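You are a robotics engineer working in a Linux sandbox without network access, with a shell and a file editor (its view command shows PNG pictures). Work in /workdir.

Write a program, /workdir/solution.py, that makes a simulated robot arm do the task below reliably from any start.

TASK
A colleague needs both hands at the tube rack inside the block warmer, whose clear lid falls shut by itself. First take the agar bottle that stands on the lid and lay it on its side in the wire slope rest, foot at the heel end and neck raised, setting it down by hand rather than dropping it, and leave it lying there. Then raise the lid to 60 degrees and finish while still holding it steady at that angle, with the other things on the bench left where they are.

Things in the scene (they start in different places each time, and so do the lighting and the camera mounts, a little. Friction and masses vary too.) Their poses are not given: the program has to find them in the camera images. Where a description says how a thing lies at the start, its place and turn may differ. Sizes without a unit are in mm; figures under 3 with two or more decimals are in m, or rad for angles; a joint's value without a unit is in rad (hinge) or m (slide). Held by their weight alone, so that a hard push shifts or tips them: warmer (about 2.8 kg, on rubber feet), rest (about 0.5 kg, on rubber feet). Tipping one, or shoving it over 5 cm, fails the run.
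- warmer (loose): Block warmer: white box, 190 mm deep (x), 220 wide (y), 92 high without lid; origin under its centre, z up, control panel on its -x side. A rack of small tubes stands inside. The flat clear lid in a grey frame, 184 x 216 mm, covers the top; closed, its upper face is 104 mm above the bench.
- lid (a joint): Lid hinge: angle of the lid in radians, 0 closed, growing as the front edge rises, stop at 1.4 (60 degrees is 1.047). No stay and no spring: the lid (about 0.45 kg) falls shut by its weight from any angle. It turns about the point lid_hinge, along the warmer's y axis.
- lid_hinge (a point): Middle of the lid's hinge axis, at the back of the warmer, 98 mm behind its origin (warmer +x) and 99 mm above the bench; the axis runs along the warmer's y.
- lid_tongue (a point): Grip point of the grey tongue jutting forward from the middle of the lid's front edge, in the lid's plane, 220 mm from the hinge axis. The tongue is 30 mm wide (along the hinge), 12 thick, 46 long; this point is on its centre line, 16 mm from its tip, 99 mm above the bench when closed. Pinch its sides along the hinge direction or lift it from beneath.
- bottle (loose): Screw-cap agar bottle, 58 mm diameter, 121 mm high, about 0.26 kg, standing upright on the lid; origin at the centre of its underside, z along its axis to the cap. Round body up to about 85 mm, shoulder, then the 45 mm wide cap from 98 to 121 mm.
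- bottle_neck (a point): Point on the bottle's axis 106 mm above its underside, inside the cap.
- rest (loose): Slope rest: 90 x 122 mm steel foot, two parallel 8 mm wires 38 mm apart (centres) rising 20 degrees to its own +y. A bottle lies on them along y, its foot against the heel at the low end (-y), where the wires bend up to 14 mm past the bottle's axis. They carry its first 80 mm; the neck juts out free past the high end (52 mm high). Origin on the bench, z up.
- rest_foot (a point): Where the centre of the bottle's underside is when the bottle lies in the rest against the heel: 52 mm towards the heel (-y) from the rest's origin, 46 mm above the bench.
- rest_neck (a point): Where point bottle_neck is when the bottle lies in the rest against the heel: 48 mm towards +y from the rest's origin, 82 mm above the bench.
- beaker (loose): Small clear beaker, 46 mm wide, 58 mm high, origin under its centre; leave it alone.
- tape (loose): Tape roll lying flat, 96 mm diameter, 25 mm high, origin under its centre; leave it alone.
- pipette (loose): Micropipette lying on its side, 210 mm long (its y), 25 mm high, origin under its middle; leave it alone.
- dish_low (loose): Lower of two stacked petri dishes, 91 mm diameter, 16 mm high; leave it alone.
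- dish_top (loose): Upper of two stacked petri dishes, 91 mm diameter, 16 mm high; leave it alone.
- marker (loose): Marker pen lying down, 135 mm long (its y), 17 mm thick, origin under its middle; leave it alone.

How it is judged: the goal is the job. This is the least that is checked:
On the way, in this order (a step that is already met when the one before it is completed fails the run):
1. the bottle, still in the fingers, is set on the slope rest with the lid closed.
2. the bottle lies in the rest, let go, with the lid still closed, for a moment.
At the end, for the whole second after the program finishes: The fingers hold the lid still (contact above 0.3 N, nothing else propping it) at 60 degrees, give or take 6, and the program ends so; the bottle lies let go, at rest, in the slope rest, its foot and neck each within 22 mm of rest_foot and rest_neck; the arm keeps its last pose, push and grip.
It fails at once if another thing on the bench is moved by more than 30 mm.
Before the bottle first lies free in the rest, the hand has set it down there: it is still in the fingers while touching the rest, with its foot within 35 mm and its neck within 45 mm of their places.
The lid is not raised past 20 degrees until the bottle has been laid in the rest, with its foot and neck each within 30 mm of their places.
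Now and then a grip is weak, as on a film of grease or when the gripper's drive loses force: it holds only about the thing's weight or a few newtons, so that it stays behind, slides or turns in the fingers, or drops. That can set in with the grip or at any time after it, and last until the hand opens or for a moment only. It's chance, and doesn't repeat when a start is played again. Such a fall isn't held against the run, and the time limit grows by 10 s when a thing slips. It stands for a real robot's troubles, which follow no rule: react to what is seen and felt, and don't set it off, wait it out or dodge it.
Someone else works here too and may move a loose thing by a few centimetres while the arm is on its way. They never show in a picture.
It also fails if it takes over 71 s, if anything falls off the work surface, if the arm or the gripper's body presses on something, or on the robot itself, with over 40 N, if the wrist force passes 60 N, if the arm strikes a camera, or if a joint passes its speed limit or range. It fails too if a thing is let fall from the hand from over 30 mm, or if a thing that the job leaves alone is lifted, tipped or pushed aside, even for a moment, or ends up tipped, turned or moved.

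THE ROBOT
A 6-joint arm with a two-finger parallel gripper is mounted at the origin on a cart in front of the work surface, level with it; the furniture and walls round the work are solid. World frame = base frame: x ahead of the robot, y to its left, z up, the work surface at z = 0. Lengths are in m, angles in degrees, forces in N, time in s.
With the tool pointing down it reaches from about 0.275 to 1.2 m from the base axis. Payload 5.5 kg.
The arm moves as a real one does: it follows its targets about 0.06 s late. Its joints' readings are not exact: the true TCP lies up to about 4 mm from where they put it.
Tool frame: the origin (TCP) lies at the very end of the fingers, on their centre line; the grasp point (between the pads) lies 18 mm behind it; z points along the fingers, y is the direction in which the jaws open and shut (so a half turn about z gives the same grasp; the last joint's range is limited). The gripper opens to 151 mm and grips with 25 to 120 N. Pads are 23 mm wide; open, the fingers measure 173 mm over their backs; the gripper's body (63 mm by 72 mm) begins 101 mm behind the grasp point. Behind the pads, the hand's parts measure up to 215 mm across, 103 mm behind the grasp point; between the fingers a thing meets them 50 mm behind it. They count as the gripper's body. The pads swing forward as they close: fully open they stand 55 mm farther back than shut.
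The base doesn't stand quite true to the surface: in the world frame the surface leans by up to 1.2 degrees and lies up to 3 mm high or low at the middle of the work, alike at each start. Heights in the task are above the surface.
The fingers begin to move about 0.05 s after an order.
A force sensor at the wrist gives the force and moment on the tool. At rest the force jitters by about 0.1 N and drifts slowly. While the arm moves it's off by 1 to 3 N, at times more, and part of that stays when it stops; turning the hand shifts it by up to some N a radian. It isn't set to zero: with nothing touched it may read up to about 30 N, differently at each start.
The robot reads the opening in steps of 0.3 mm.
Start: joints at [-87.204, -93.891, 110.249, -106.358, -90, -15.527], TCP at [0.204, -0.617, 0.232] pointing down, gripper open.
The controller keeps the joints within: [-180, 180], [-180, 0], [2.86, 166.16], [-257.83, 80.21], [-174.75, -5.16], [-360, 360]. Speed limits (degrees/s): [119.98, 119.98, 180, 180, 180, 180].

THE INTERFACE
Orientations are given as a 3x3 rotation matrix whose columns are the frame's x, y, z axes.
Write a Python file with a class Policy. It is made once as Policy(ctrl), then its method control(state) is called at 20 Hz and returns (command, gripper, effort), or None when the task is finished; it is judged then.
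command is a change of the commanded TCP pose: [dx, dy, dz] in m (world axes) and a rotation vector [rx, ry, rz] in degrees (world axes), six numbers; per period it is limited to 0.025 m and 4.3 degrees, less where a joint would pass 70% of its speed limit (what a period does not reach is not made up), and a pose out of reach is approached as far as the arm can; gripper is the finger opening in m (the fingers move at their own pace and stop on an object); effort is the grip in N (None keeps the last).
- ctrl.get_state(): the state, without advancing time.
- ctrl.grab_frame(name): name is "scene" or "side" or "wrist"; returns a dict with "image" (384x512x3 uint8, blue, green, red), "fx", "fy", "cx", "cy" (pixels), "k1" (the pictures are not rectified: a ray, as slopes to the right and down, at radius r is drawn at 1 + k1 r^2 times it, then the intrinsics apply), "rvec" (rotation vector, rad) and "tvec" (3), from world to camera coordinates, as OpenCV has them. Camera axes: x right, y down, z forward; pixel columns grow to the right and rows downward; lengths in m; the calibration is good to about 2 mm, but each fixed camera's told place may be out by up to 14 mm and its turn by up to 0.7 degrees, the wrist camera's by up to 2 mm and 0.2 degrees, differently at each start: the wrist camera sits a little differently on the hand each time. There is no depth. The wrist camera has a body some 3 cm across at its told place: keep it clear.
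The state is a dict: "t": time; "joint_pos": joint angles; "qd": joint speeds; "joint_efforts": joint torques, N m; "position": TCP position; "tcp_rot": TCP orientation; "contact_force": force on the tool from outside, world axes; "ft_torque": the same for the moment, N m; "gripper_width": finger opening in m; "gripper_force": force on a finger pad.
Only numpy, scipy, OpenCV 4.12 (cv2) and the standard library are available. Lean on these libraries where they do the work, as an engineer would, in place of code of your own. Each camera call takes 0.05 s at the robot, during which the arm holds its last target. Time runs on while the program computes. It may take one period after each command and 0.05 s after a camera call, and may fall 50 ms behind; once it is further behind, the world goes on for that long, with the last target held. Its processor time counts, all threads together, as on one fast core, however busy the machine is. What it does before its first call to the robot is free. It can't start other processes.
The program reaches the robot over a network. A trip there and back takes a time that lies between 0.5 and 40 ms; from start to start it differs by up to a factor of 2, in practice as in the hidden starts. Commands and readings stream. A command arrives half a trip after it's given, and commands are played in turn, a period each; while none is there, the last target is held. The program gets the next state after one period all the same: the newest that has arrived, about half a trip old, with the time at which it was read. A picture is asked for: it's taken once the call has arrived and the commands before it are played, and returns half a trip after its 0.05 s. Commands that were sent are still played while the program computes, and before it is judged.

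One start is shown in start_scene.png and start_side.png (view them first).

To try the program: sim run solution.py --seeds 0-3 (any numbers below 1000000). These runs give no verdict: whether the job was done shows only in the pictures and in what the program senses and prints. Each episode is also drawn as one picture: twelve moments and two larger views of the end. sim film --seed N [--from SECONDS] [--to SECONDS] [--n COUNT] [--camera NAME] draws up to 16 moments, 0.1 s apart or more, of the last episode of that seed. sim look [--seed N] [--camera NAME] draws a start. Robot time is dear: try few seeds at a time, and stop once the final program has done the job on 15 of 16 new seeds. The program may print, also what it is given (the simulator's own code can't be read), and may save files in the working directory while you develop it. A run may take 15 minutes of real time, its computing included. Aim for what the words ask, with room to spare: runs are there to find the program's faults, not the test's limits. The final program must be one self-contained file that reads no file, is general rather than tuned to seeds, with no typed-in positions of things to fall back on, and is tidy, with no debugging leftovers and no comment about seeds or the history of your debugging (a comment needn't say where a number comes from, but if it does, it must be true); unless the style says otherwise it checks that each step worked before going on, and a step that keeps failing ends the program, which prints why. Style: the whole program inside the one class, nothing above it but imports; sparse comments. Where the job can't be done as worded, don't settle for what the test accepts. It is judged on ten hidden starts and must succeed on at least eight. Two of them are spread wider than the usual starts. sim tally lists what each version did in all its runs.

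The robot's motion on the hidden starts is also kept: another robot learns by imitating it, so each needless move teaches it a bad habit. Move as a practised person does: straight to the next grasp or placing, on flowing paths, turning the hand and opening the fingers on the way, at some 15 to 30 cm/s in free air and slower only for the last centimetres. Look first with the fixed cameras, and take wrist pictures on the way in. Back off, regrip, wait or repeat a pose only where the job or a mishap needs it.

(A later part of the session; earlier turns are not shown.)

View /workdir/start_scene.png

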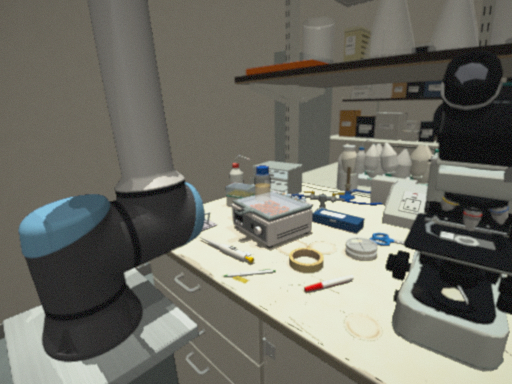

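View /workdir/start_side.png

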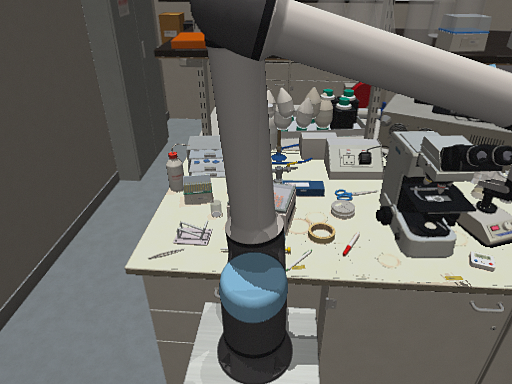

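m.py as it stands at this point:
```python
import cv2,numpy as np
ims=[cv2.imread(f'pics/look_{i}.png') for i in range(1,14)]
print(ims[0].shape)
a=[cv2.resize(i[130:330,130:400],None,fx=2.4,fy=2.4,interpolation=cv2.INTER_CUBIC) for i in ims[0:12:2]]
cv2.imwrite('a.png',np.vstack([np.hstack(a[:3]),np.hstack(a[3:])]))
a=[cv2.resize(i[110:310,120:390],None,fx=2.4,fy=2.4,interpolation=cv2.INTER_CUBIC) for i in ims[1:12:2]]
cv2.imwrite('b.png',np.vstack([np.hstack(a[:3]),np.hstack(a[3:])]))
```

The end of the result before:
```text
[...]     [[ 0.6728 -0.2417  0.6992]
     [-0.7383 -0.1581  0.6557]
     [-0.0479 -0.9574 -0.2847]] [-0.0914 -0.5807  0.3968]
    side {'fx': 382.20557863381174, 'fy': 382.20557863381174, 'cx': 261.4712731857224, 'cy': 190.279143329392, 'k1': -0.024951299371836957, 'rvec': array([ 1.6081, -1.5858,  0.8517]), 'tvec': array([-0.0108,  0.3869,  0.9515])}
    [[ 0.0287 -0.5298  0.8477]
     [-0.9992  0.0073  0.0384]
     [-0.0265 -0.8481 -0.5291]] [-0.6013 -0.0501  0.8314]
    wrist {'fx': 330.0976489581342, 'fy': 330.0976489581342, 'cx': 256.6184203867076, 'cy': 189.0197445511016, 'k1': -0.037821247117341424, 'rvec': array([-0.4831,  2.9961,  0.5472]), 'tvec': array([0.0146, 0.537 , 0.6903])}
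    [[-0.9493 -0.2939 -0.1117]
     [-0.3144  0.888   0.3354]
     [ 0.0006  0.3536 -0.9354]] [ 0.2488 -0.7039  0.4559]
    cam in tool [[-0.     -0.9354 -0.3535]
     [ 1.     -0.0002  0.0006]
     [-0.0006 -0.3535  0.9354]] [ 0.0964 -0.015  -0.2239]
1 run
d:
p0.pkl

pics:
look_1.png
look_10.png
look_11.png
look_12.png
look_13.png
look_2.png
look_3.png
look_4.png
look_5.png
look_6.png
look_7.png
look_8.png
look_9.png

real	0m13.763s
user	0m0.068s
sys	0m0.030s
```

```bash
cd /workdir; cat > u.py <<'E'
import numpy as np, cv2, pickle
np.set_printoptions(precision=4,suppress=True,linewidth=150)
def proj(f,P):
    R=cv2.Rodrigues(np.array(f['rvec'],float))[0]; c=np.asarray(P,float)@R.T+f['tvec']
    n=c[...,:2]/c[...,2:]; n=n*(1+f['k1']*(n**2).sum(-1,keepdims=True))
    return n*[f['fx'],f['fy']]+[f['cx'],f['cy']]
def ray(f,uv):
    R=cv2.Rodrigues(np.array(f['rvec'],float))[0]
    d=(np.array(uv,float)-[f['cx'],f['cy']])/[f['fx'],f['fy']]; n=d.copy()
    for _ in range(6): n=d/(1+f['k1']*(n@n))
    v=R.T@np.r_[n,1]; return -R.T@f['tvec'], v/np.linalg.norm(v)
def onz(f,uv,z):
    o,v=ray(f,uv); return o+v*(z-o[2])/v[2]
def tri(*a):
    A=0;b=0
    for f,uv in a:
        o,v=ray(f,uv); M=np.eye(3)-np.outer(v,v); A=A+M;b=b+M@o
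    return np.linalg.solve(A,b)
def ortho(f,z,x0,x1,y0,y1,res):
    X,Y=np.meshgrid(np.arange(x1,x0,-res),np.arange(y1,y0,-res),indexing='ij')
    uv=proj(f,np.stack([X,Y,X*0+z],-1)).astype(np.float32)
    return cv2.remap(f['image'],uv[...,0],uv[...,1],cv2.INTER_CUBIC)
E
cat > m.py <<'E'
from u import *
st,o=pickle.load(open('d/p0.pkl','rb'))
ims=[]
for n in ('scene','side'):
    im=cv2.resize(o[n]['image'],None,fx=2,fy=2,interpolation=cv2.INTER_CUBIC)
    for x in np.arange(.3,1.11,.1):
        for y in np.arange(-.6,.51,.1):
            p=proj(o[n],[x,y,0])*2+.5
            cv2.circle(im,tuple(int(v) for v in p),2,(0,0,255) if abs(y)>.01 and abs(x-.5)>.01 else (255,0,0),-1)
    ims.append(im)
cv2.imwrite('a.png',np.hstack(ims))
E
python3 m.py
```

View /workdir/a.png

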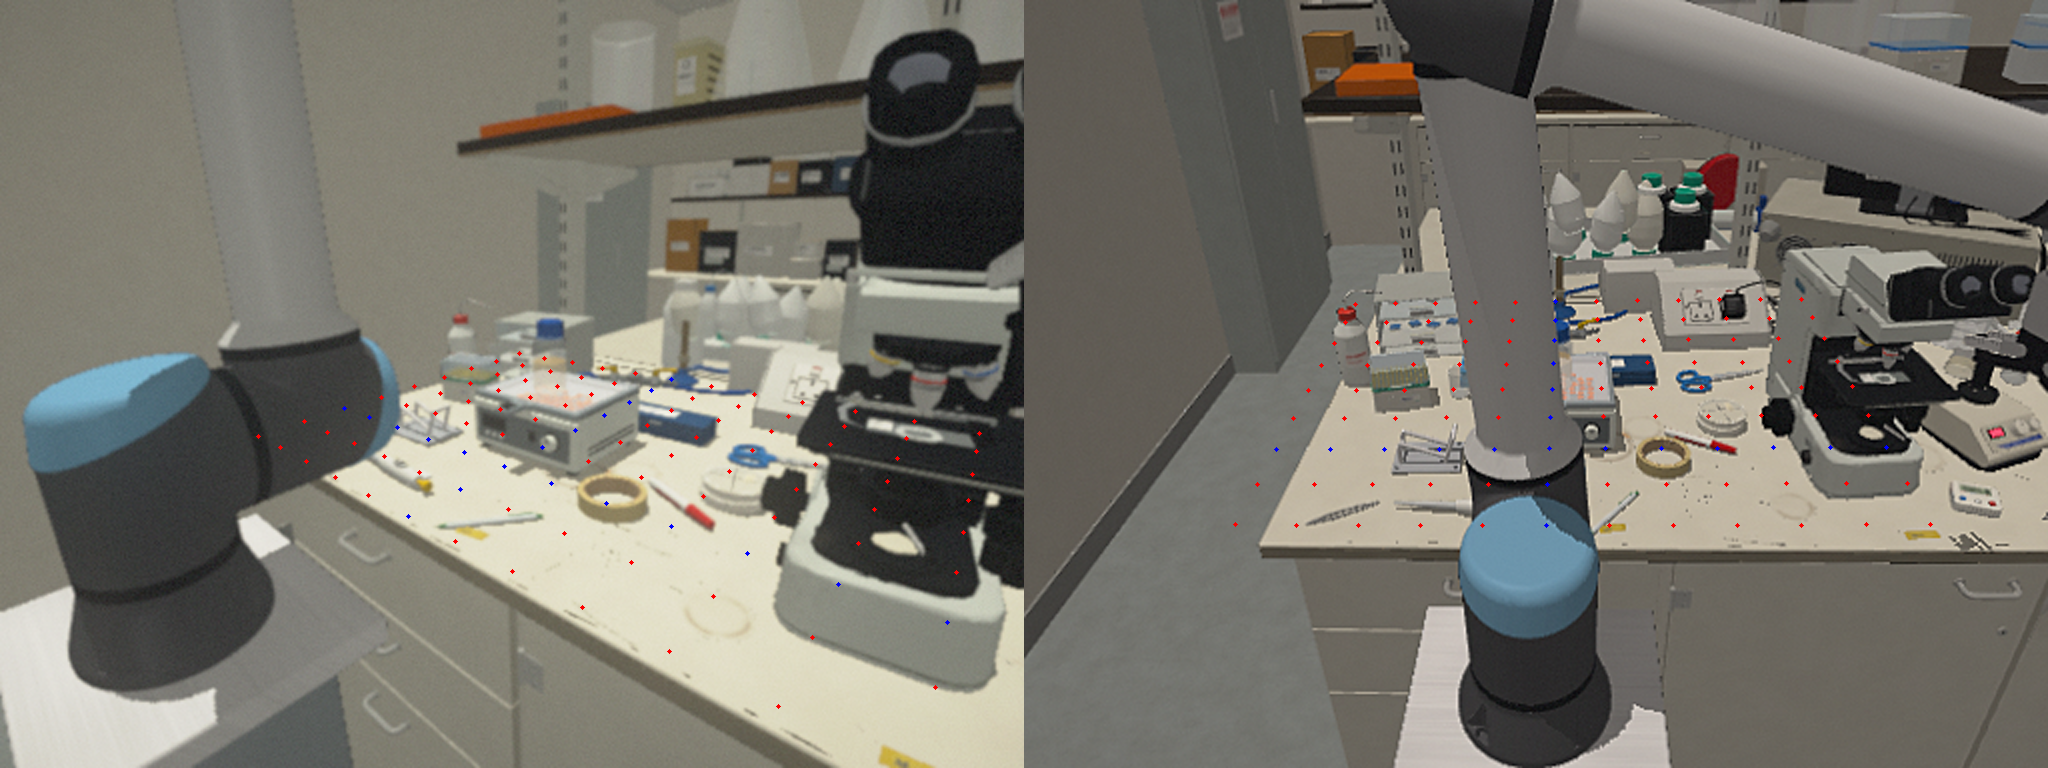

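```bash
cd /workdir; cat > m.py <<'E'
from u import *
st,o=pickle.load(open('d/p0.pkl','rb'))
a,b=o['scene'],o['side']
print('shelf',tri((a,(230,75)),(b,(139.5,53))))
print('eyepiece',tri((a,(461,40)),(b,(472,142))))
print('cap',tri((a,(275,161)),(b,(268,161))), onz(a,(275,161),.225))
print('wash',tri((a,(230,158)),(b,(161,155))))
print('tipbox',tri((a,(234,180)),(b,(187,181))))
print('stage',tri((a,(400,222)),(b,(404,183))), 'knob',tri((a,(392,248)),(b,(376,207))))
E
python3 m.py
```

```text
shelf [0.8476 0.4421 0.5454]
eyepiece [ 0.2474 -0.5314  0.4436]
cap [ 0.5906 -0.0259  0.2206] [ 0.6177 -0.0118  0.225 ]
wash [0.7811 0.4106 0.1593]
tipbox [0.6963 0.2983 0.0843]
stage [ 0.4567 -0.4579  0.1821] knob [ 0.5589 -0.4152  0.0445]
```

```bash
cd /workdir; cat > p1.py <<'E'
import numpy as np, cv2, pickle, time
from scipy.spatial.transform import Rotation as Ro
def ori(psi,tilt):
    a,t=np.radians([psi,tilt]); h=np.array([np.cos(a),np.sin(a),0]); u=np.array([0,0,1.])
    z=np.sin(t)*h-np.cos(t)*u; x=-np.cos(t)*h-np.sin(t)*u
    return np.c_[x,np.cross(z,x),z]
class Policy:
    def __init__(s,ctrl):
        s.c=ctrl; s.g=None; s.log=[]; s.fr=[]; s.w=.1
    def control(s,st):
        s.st=st; s.log.append(st)
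        if s.g is None:
            s.p=np.array(st['position']); s.R=np.array(st['tcp_rot']); s.g=s.run()
        return next(s.g,None)
    def move(s,p,R,v=.25):
        p0,R0=s.p,s.R; d=np.array(p)-p0; r=Ro.from_matrix(R@R0.T).as_rotvec(degrees=True)
        n=int(max(np.linalg.norm(d)/v*1.5,np.linalg.norm(r)/60*1.5,.3)*20)+1
        u=np.linspace(0,1,n+1); u=3*u**2-2*u**3
        for k in np.diff(u): yield np.r_[d*k,r*k],s.w,None
        s.p=np.array(p); s.R=R
        for k in range(3): yield np.zeros(6),s.w,None
    def snap(s,*names):
        for n in names:
            f=s.c.grab_frame(n); f['name']=n; f['st']=s.c.get_state(); s.fr.append(f)
        print(len(s.fr),s.st['t'],np.round(s.st['position']-s.p,4),np.round(s.st['joint_pos']),np.round(s.st['contact_force'],1))
    def run(s):
        s.snap('scene','side')
        for p,psi,t in [((.10,-.54,.25),100,0),((.17,-.33,.30),70,15),((.36,-.2,.33),50,30),((.47,-.13,.27),50,50),((.52,0,.33),60,0),((.5,.2,.25),90,0),((.5,.22,.14),90,-15),((.47,.22,.16),30,10),((.45,.26,.14),0,15),((.44,.02,.25),0,10),((.44,.02,.16),0,20)]:
            yield from s.move(p,ori(psi,t))
            s.snap('wrist','scene','side')
        for w in (.15,.058,.03,0):
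            s.w=w
            for k in range(20): yield np.zeros(6),s.w,None
            s.snap('wrist','scene')
        pickle.dump((s.log,s.fr),open('d/p1.pkl','wb'))
E
time sim run p1.py --seeds 0; ls d pics
```

```text
seed 0: ran (21.82 s)
  peaks (forces smoothed over 0.04 s; joint_speed as a share of its limit): {'wrist_N': 2.99, 'joint_speed': 0.6}
  printed:
    2 0.0 [0. 0. 0.] [ -87.  -94.  110. -106.  -90.  -16.] [  6.4  12.5 -20.9]
    5 1.0583 [-0.0001  0.      0.0001] [ -98. -105.  117. -103.  -90.  -18.] [  7.1  12.3 -21.1]
    8 2.775 [0.     0.     0.0001] [ -95. -117.  118.  -77.  -86.   14.] [  9.5  10.4 -20. ]
    11 4.4917 [ 0.  0. -0.] [ -81. -119.  119.  -69.  -68.   45.] [  9.9   8.8 -18.8]
    14 5.7083 [ 0.      0.0001 -0.0001] [ -76. -112.  128.  -71.  -51.   42.] [  9.6   7.8 -16.8]
    17 7.325 [0.0001 0.0002 0.    ] [ -20. -109.  112.  -93.  -90.  100.] [ 10.3  10.  -20.9]
    20 8.95 [-0.      0.0001 -0.    ] [   3. -106.  118. -102.  -90.   93.] [  7.7  11.9 -20.7]
    23 9.975 [-0.0003  0.0001 -0.0004] [  16.  -96.  122. -112. -104.  106.] [  7.7  11.6 -21.8]
    26 11.95 [ 0.     -0.      0.0001] [   2. -112.  134. -121.  -85.  152.] [ 11.2   7.2 -20.3]
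    29 13.075 [-0.0001  0.0001 -0.0001] [  13. -112.  138. -131.  -93.  193.] [ 10.4   4.3 -19.7]
    32 15.0 [ 0.0001 -0.0001  0.0001] [ -25. -126.  131. -104.  -86.  155.] [ 10.1   4.4 -20.2]
    35 15.875 [-0.0002  0.     -0.0004] [ -31. -134.  146. -120.  -80.  150.] [ 10.1   4.4 -18.8]
    37 17.05 [ 0. -0.  0.] [ -31. -134.  146. -120.  -80.  150.] [ 10.    4.5 -19.1]
    39 18.1667 [ 0. -0.  0.] [ -31. -134.  146. -120.  -80.  150.] [ 10.    4.8 -19.1]
    41 19.2833 [ 0. -0.  0.] [ -31. -134.  146. -120.  -80.  150.] [  9.7   4.6 -19.1]
    43 20.4 [ 0. -0.  0.] [ -31. -134.  146. -120.  -80.  150.] [  9.7   4.5 -19.2]
seed 0 drawn, picture: /workdir/pics/film_2_0.png
1 run
d:
p0.pkl
p1.pkl

pics:
film_2_0.png
look_1.png
look_10.png
look_11.png
look_12.png
look_13.png
look_2.png
look_3.png
look_4.png
look_5.png
look_6.png
look_7.png
look_8.png
look_9.png

real	1m45.461s
user	0m0.082s
sys	0m0.023s
```

```bash
cd /workdir; cat > m.py <<'E'
from u import *
log,fr=pickle.load(open('d/p1.pkl','rb'))
w=[f['image'] for f in fr if f['name']=='wrist']
w+= [w[0]*0]
cv2.imwrite('a.png',np.vstack([np.hstack(w[i:i+4]) for i in range(0,16,4)]))
w=[f['image'] for f in fr if f['name']=='scene']
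cv2.imwrite('b.png',np.vstack([np.hstack(w[i:i+4]) for i in range(0,16,4)]))
w=[f['image'] for f in fr if f['name']=='side']
cv2.imwrite('c.png',np.vstack([np.hstack(w[i:i+4]) for i in range(0,12,4)]))
E
python3 m.py
```

View /workdir/a.png

View /workdir/b.png

View /workdir/c.png

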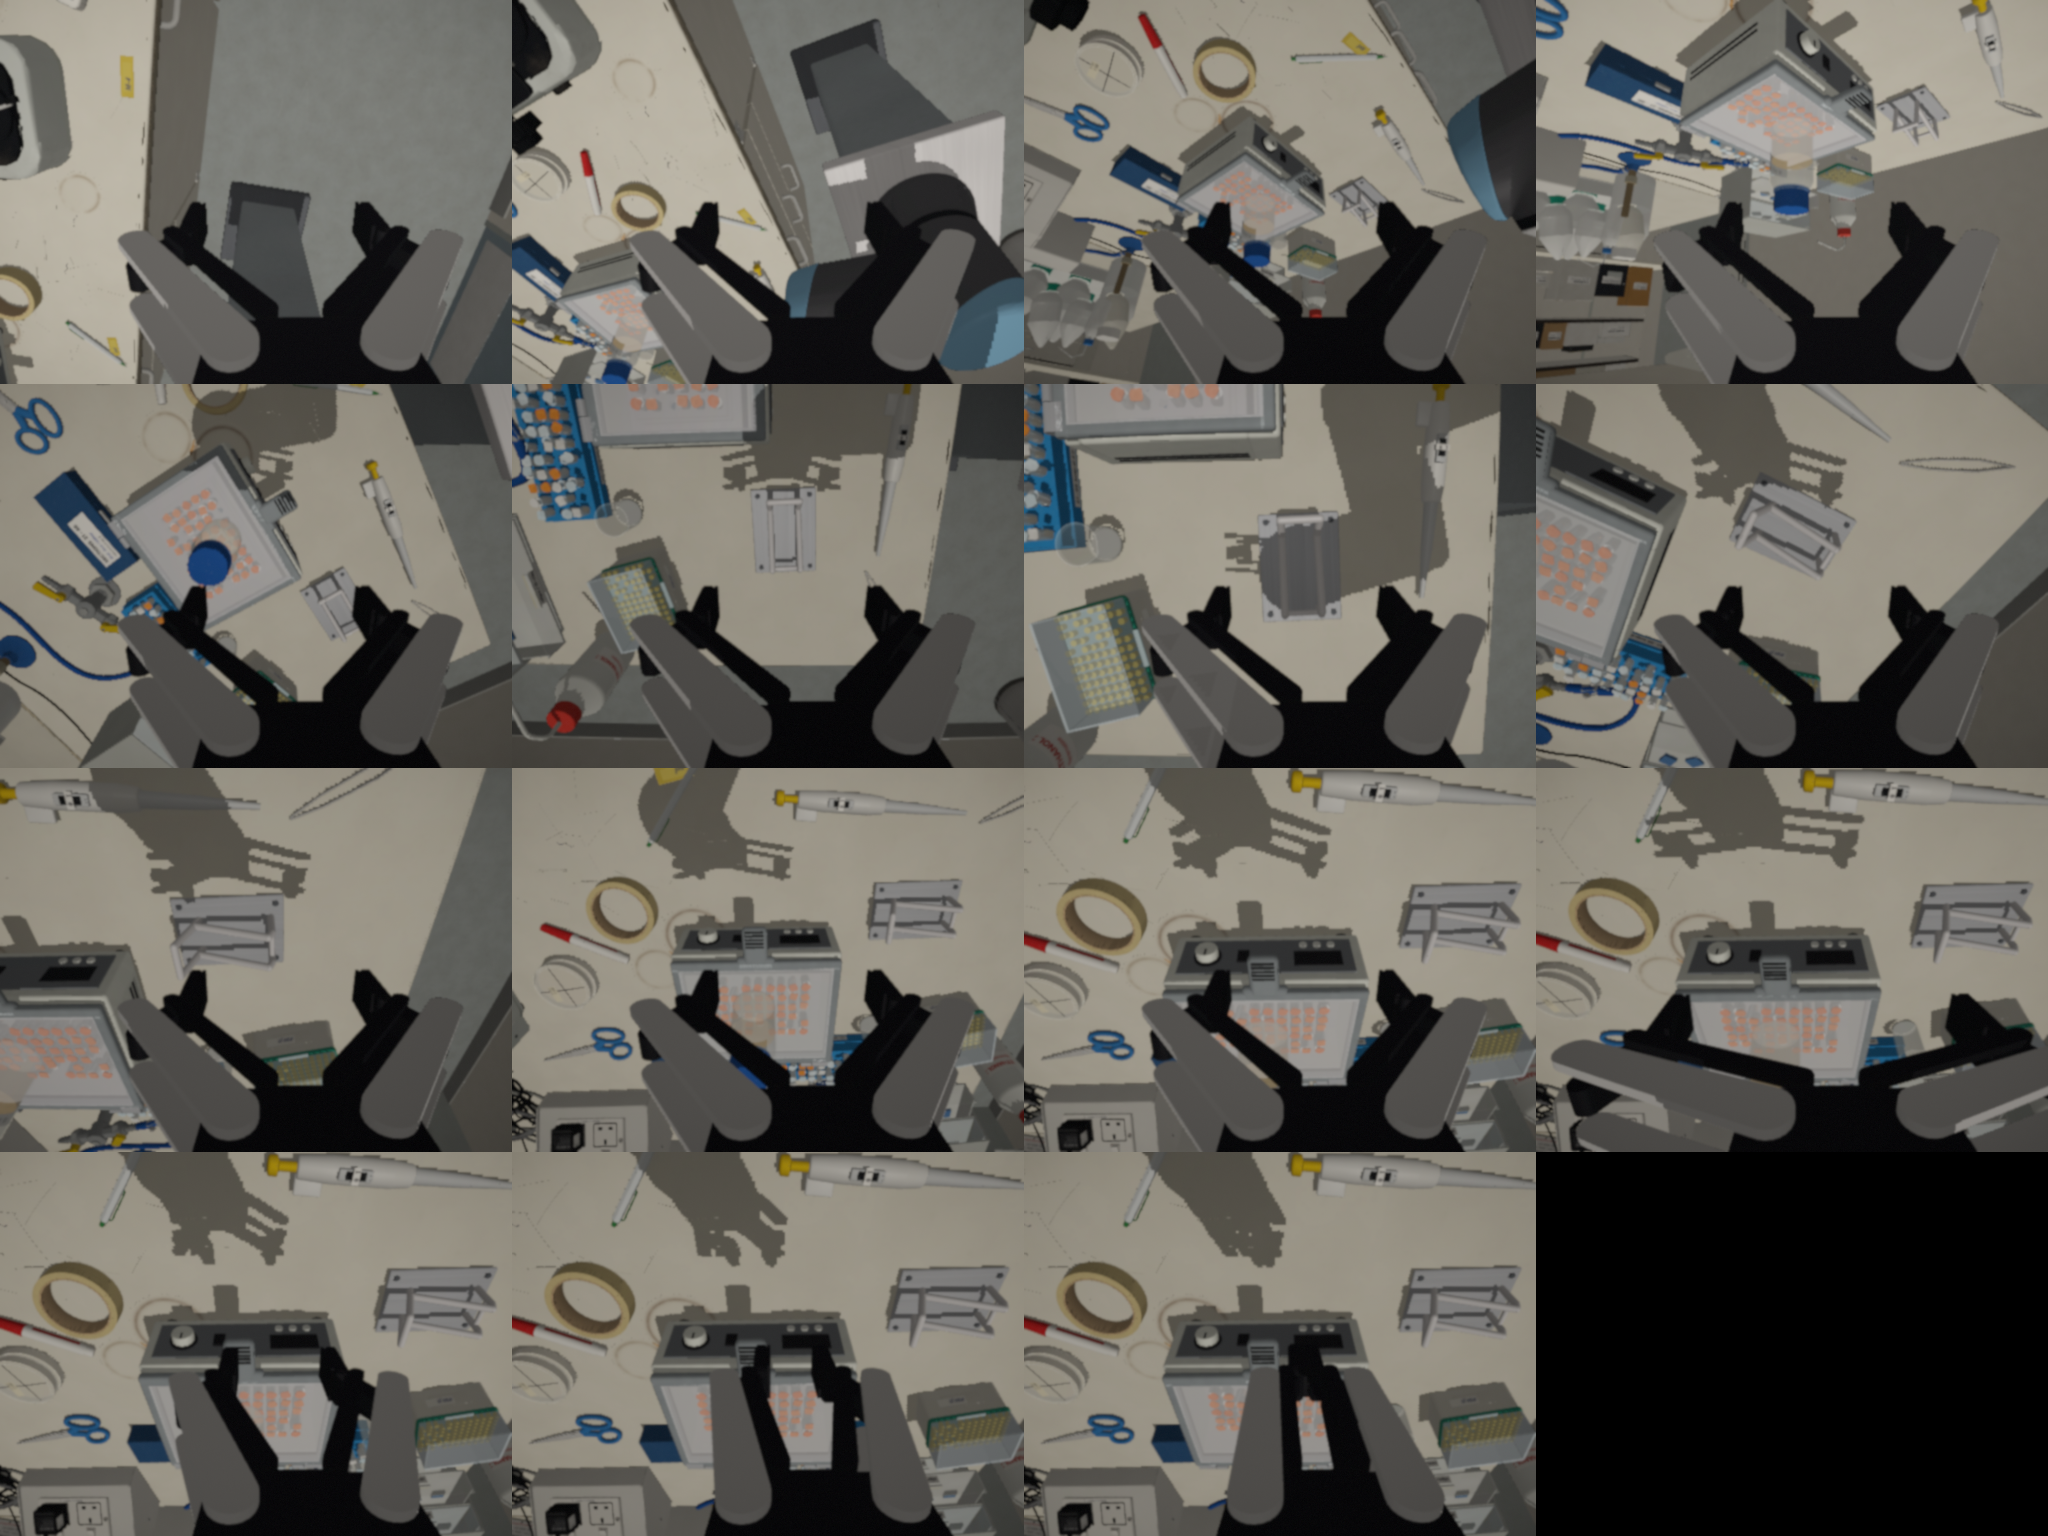

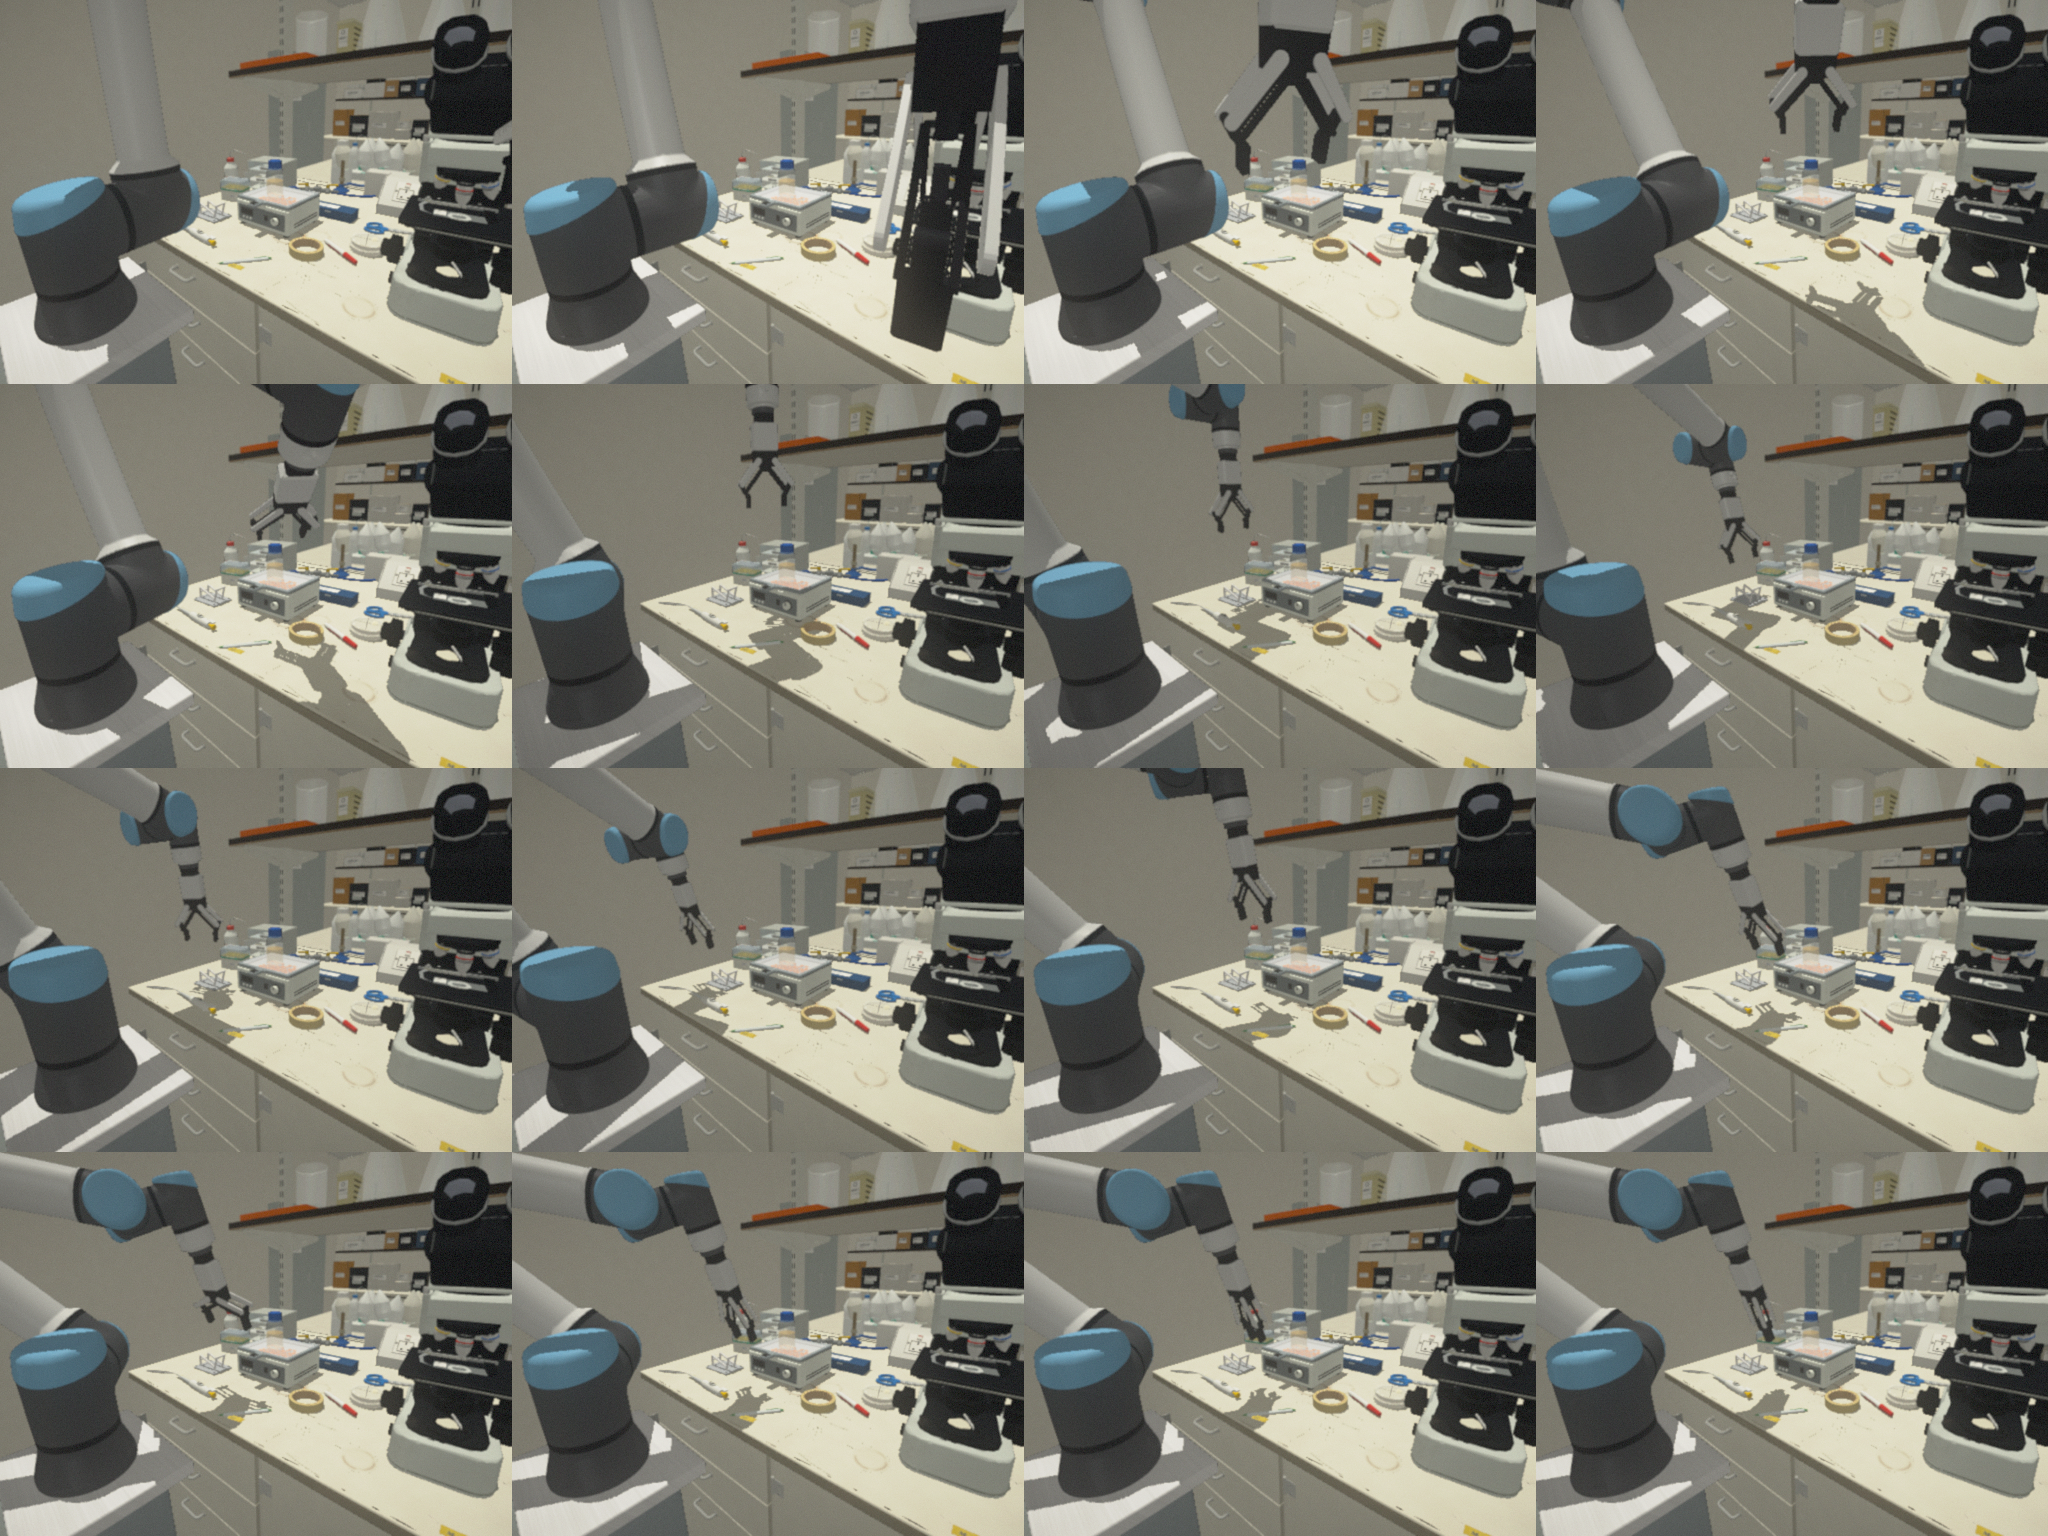

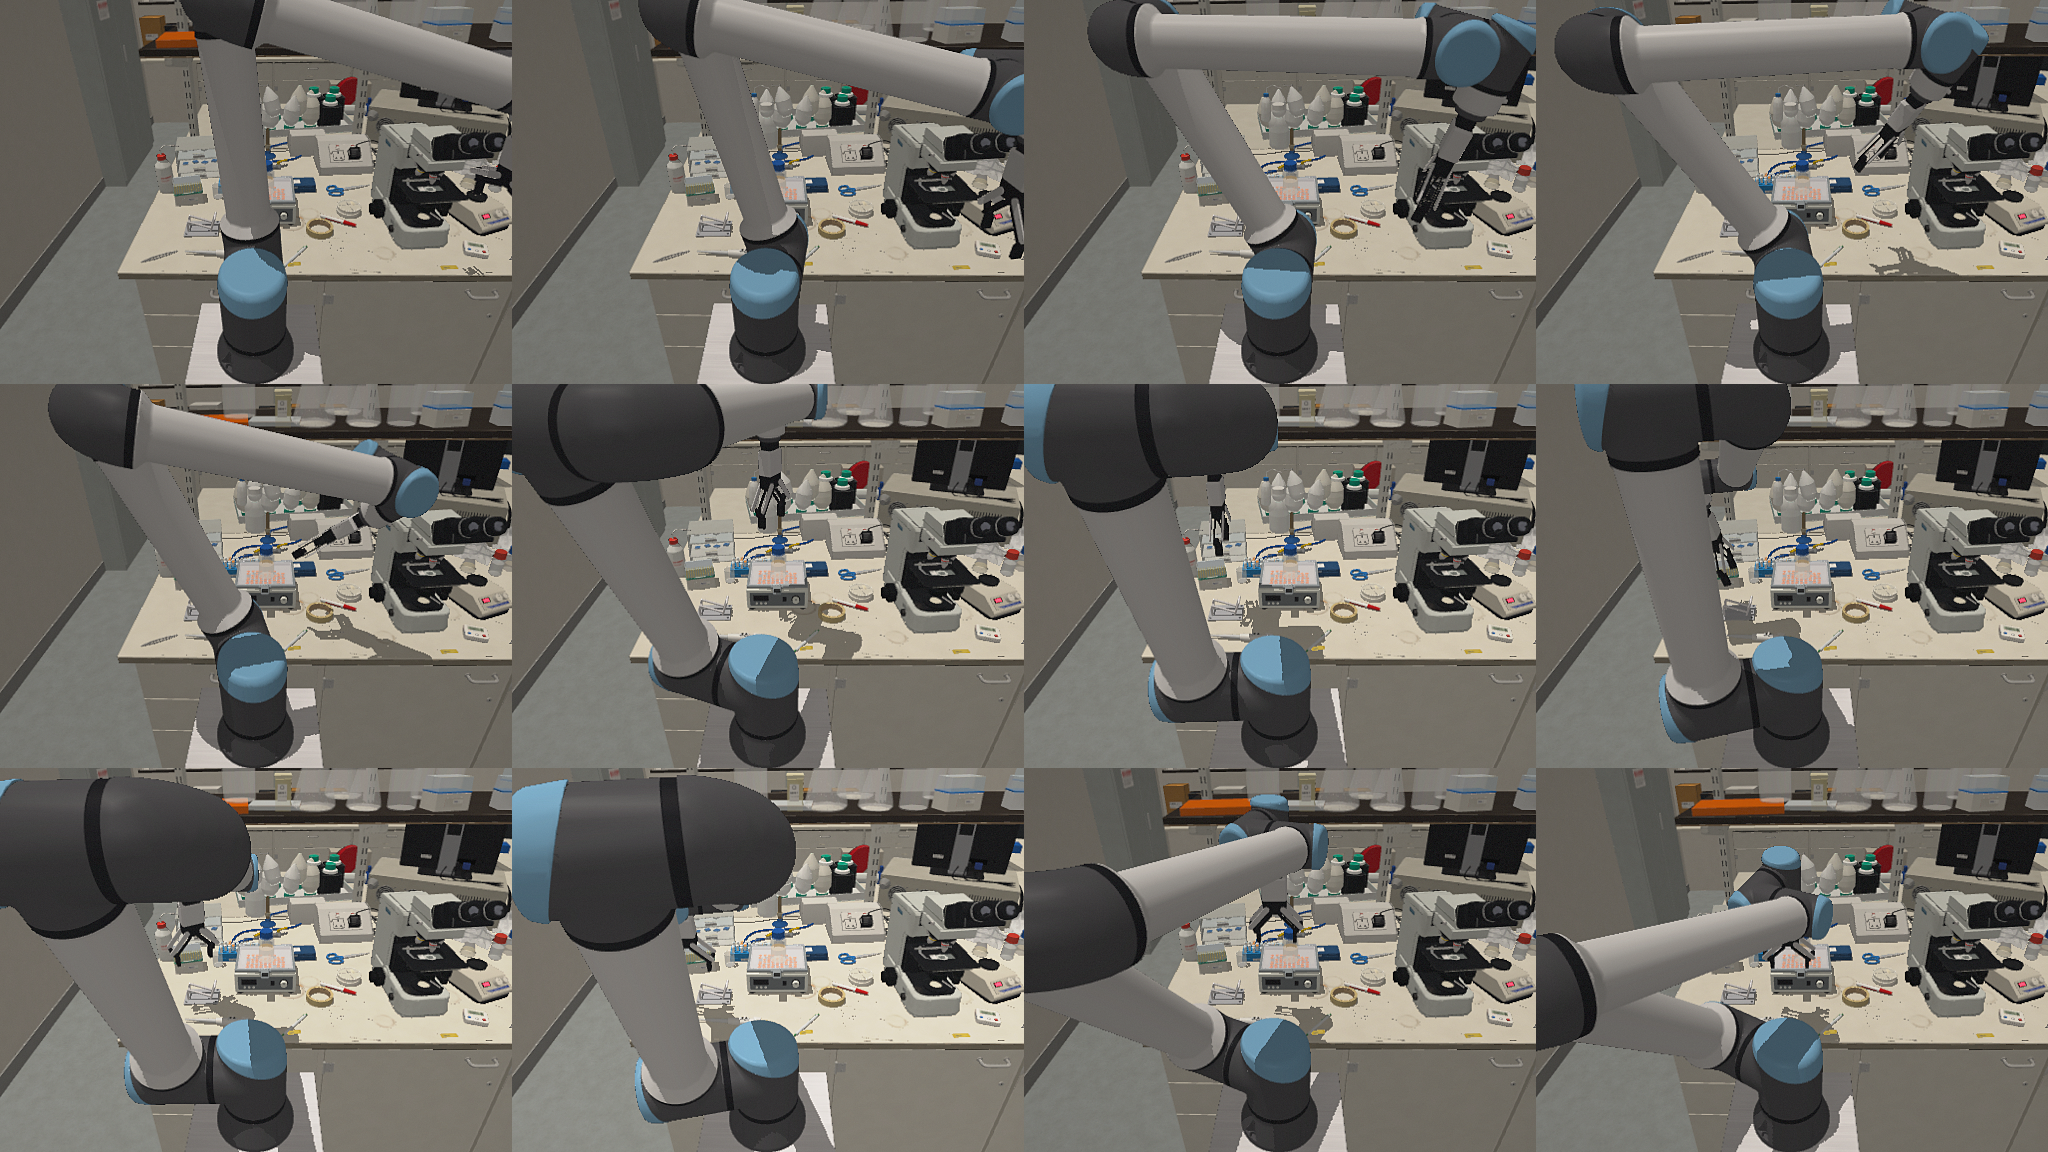

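```bash
cd /workdir; cat > m.py <<'E'
from u import *
log,fr=pickle.load(open('d/p1.pkl','rb'))
w=[f for f in fr if f['name']=='wrist']
out=[]
for i in (3,5,6,7,8,10):
    c=proj(w[i],[.495,.21,.02]).astype(int); x0,y0=c[0]-75,c[1]-75
    x0=min(x0,512-150)
    im=cv2.resize(w[i]['image'][y0:y0+150,x0:x0+150],None,fx=4,fy=4,interpolation=cv2.INTER_CUBIC)
    print(i,x0,y0)
    out.append(cv2.convertScaleAbs(im,alpha=1.8,beta=-70))
cv2.imwrite('a.png',np.vstack([np.hstack(out[:3]),np.hstack(out[3:])]))
out=[]
for i in (3,4,9,10):
    c=proj(w[i],[.57,0,.08]).astype(int); x0,y0=c[0]-120,max(c[1]-110,0)
    im=cv2.resize(w[i]['image'][y0:y0+220,x0:x0+240],None,fx=4,fy=4,interpolation=cv2.INTER_CUBIC)
    print(i,x0,y0)
    out.append(cv2.convertScaleAbs(im,alpha=1.5,beta=-20))
cv2.imwrite('b.png',np.vstack([np.hstack(out[:2]),np.hstack(out[2:])]))
E
python3 m.py
```

View /workdir/a.png

View /workdir/b.png

```text
3 300 39
5 195 70
6 199 104
7 175 73
8 149 93
10 354 81
3 151 0
4 117 42
9 132 105
10 132 128
```

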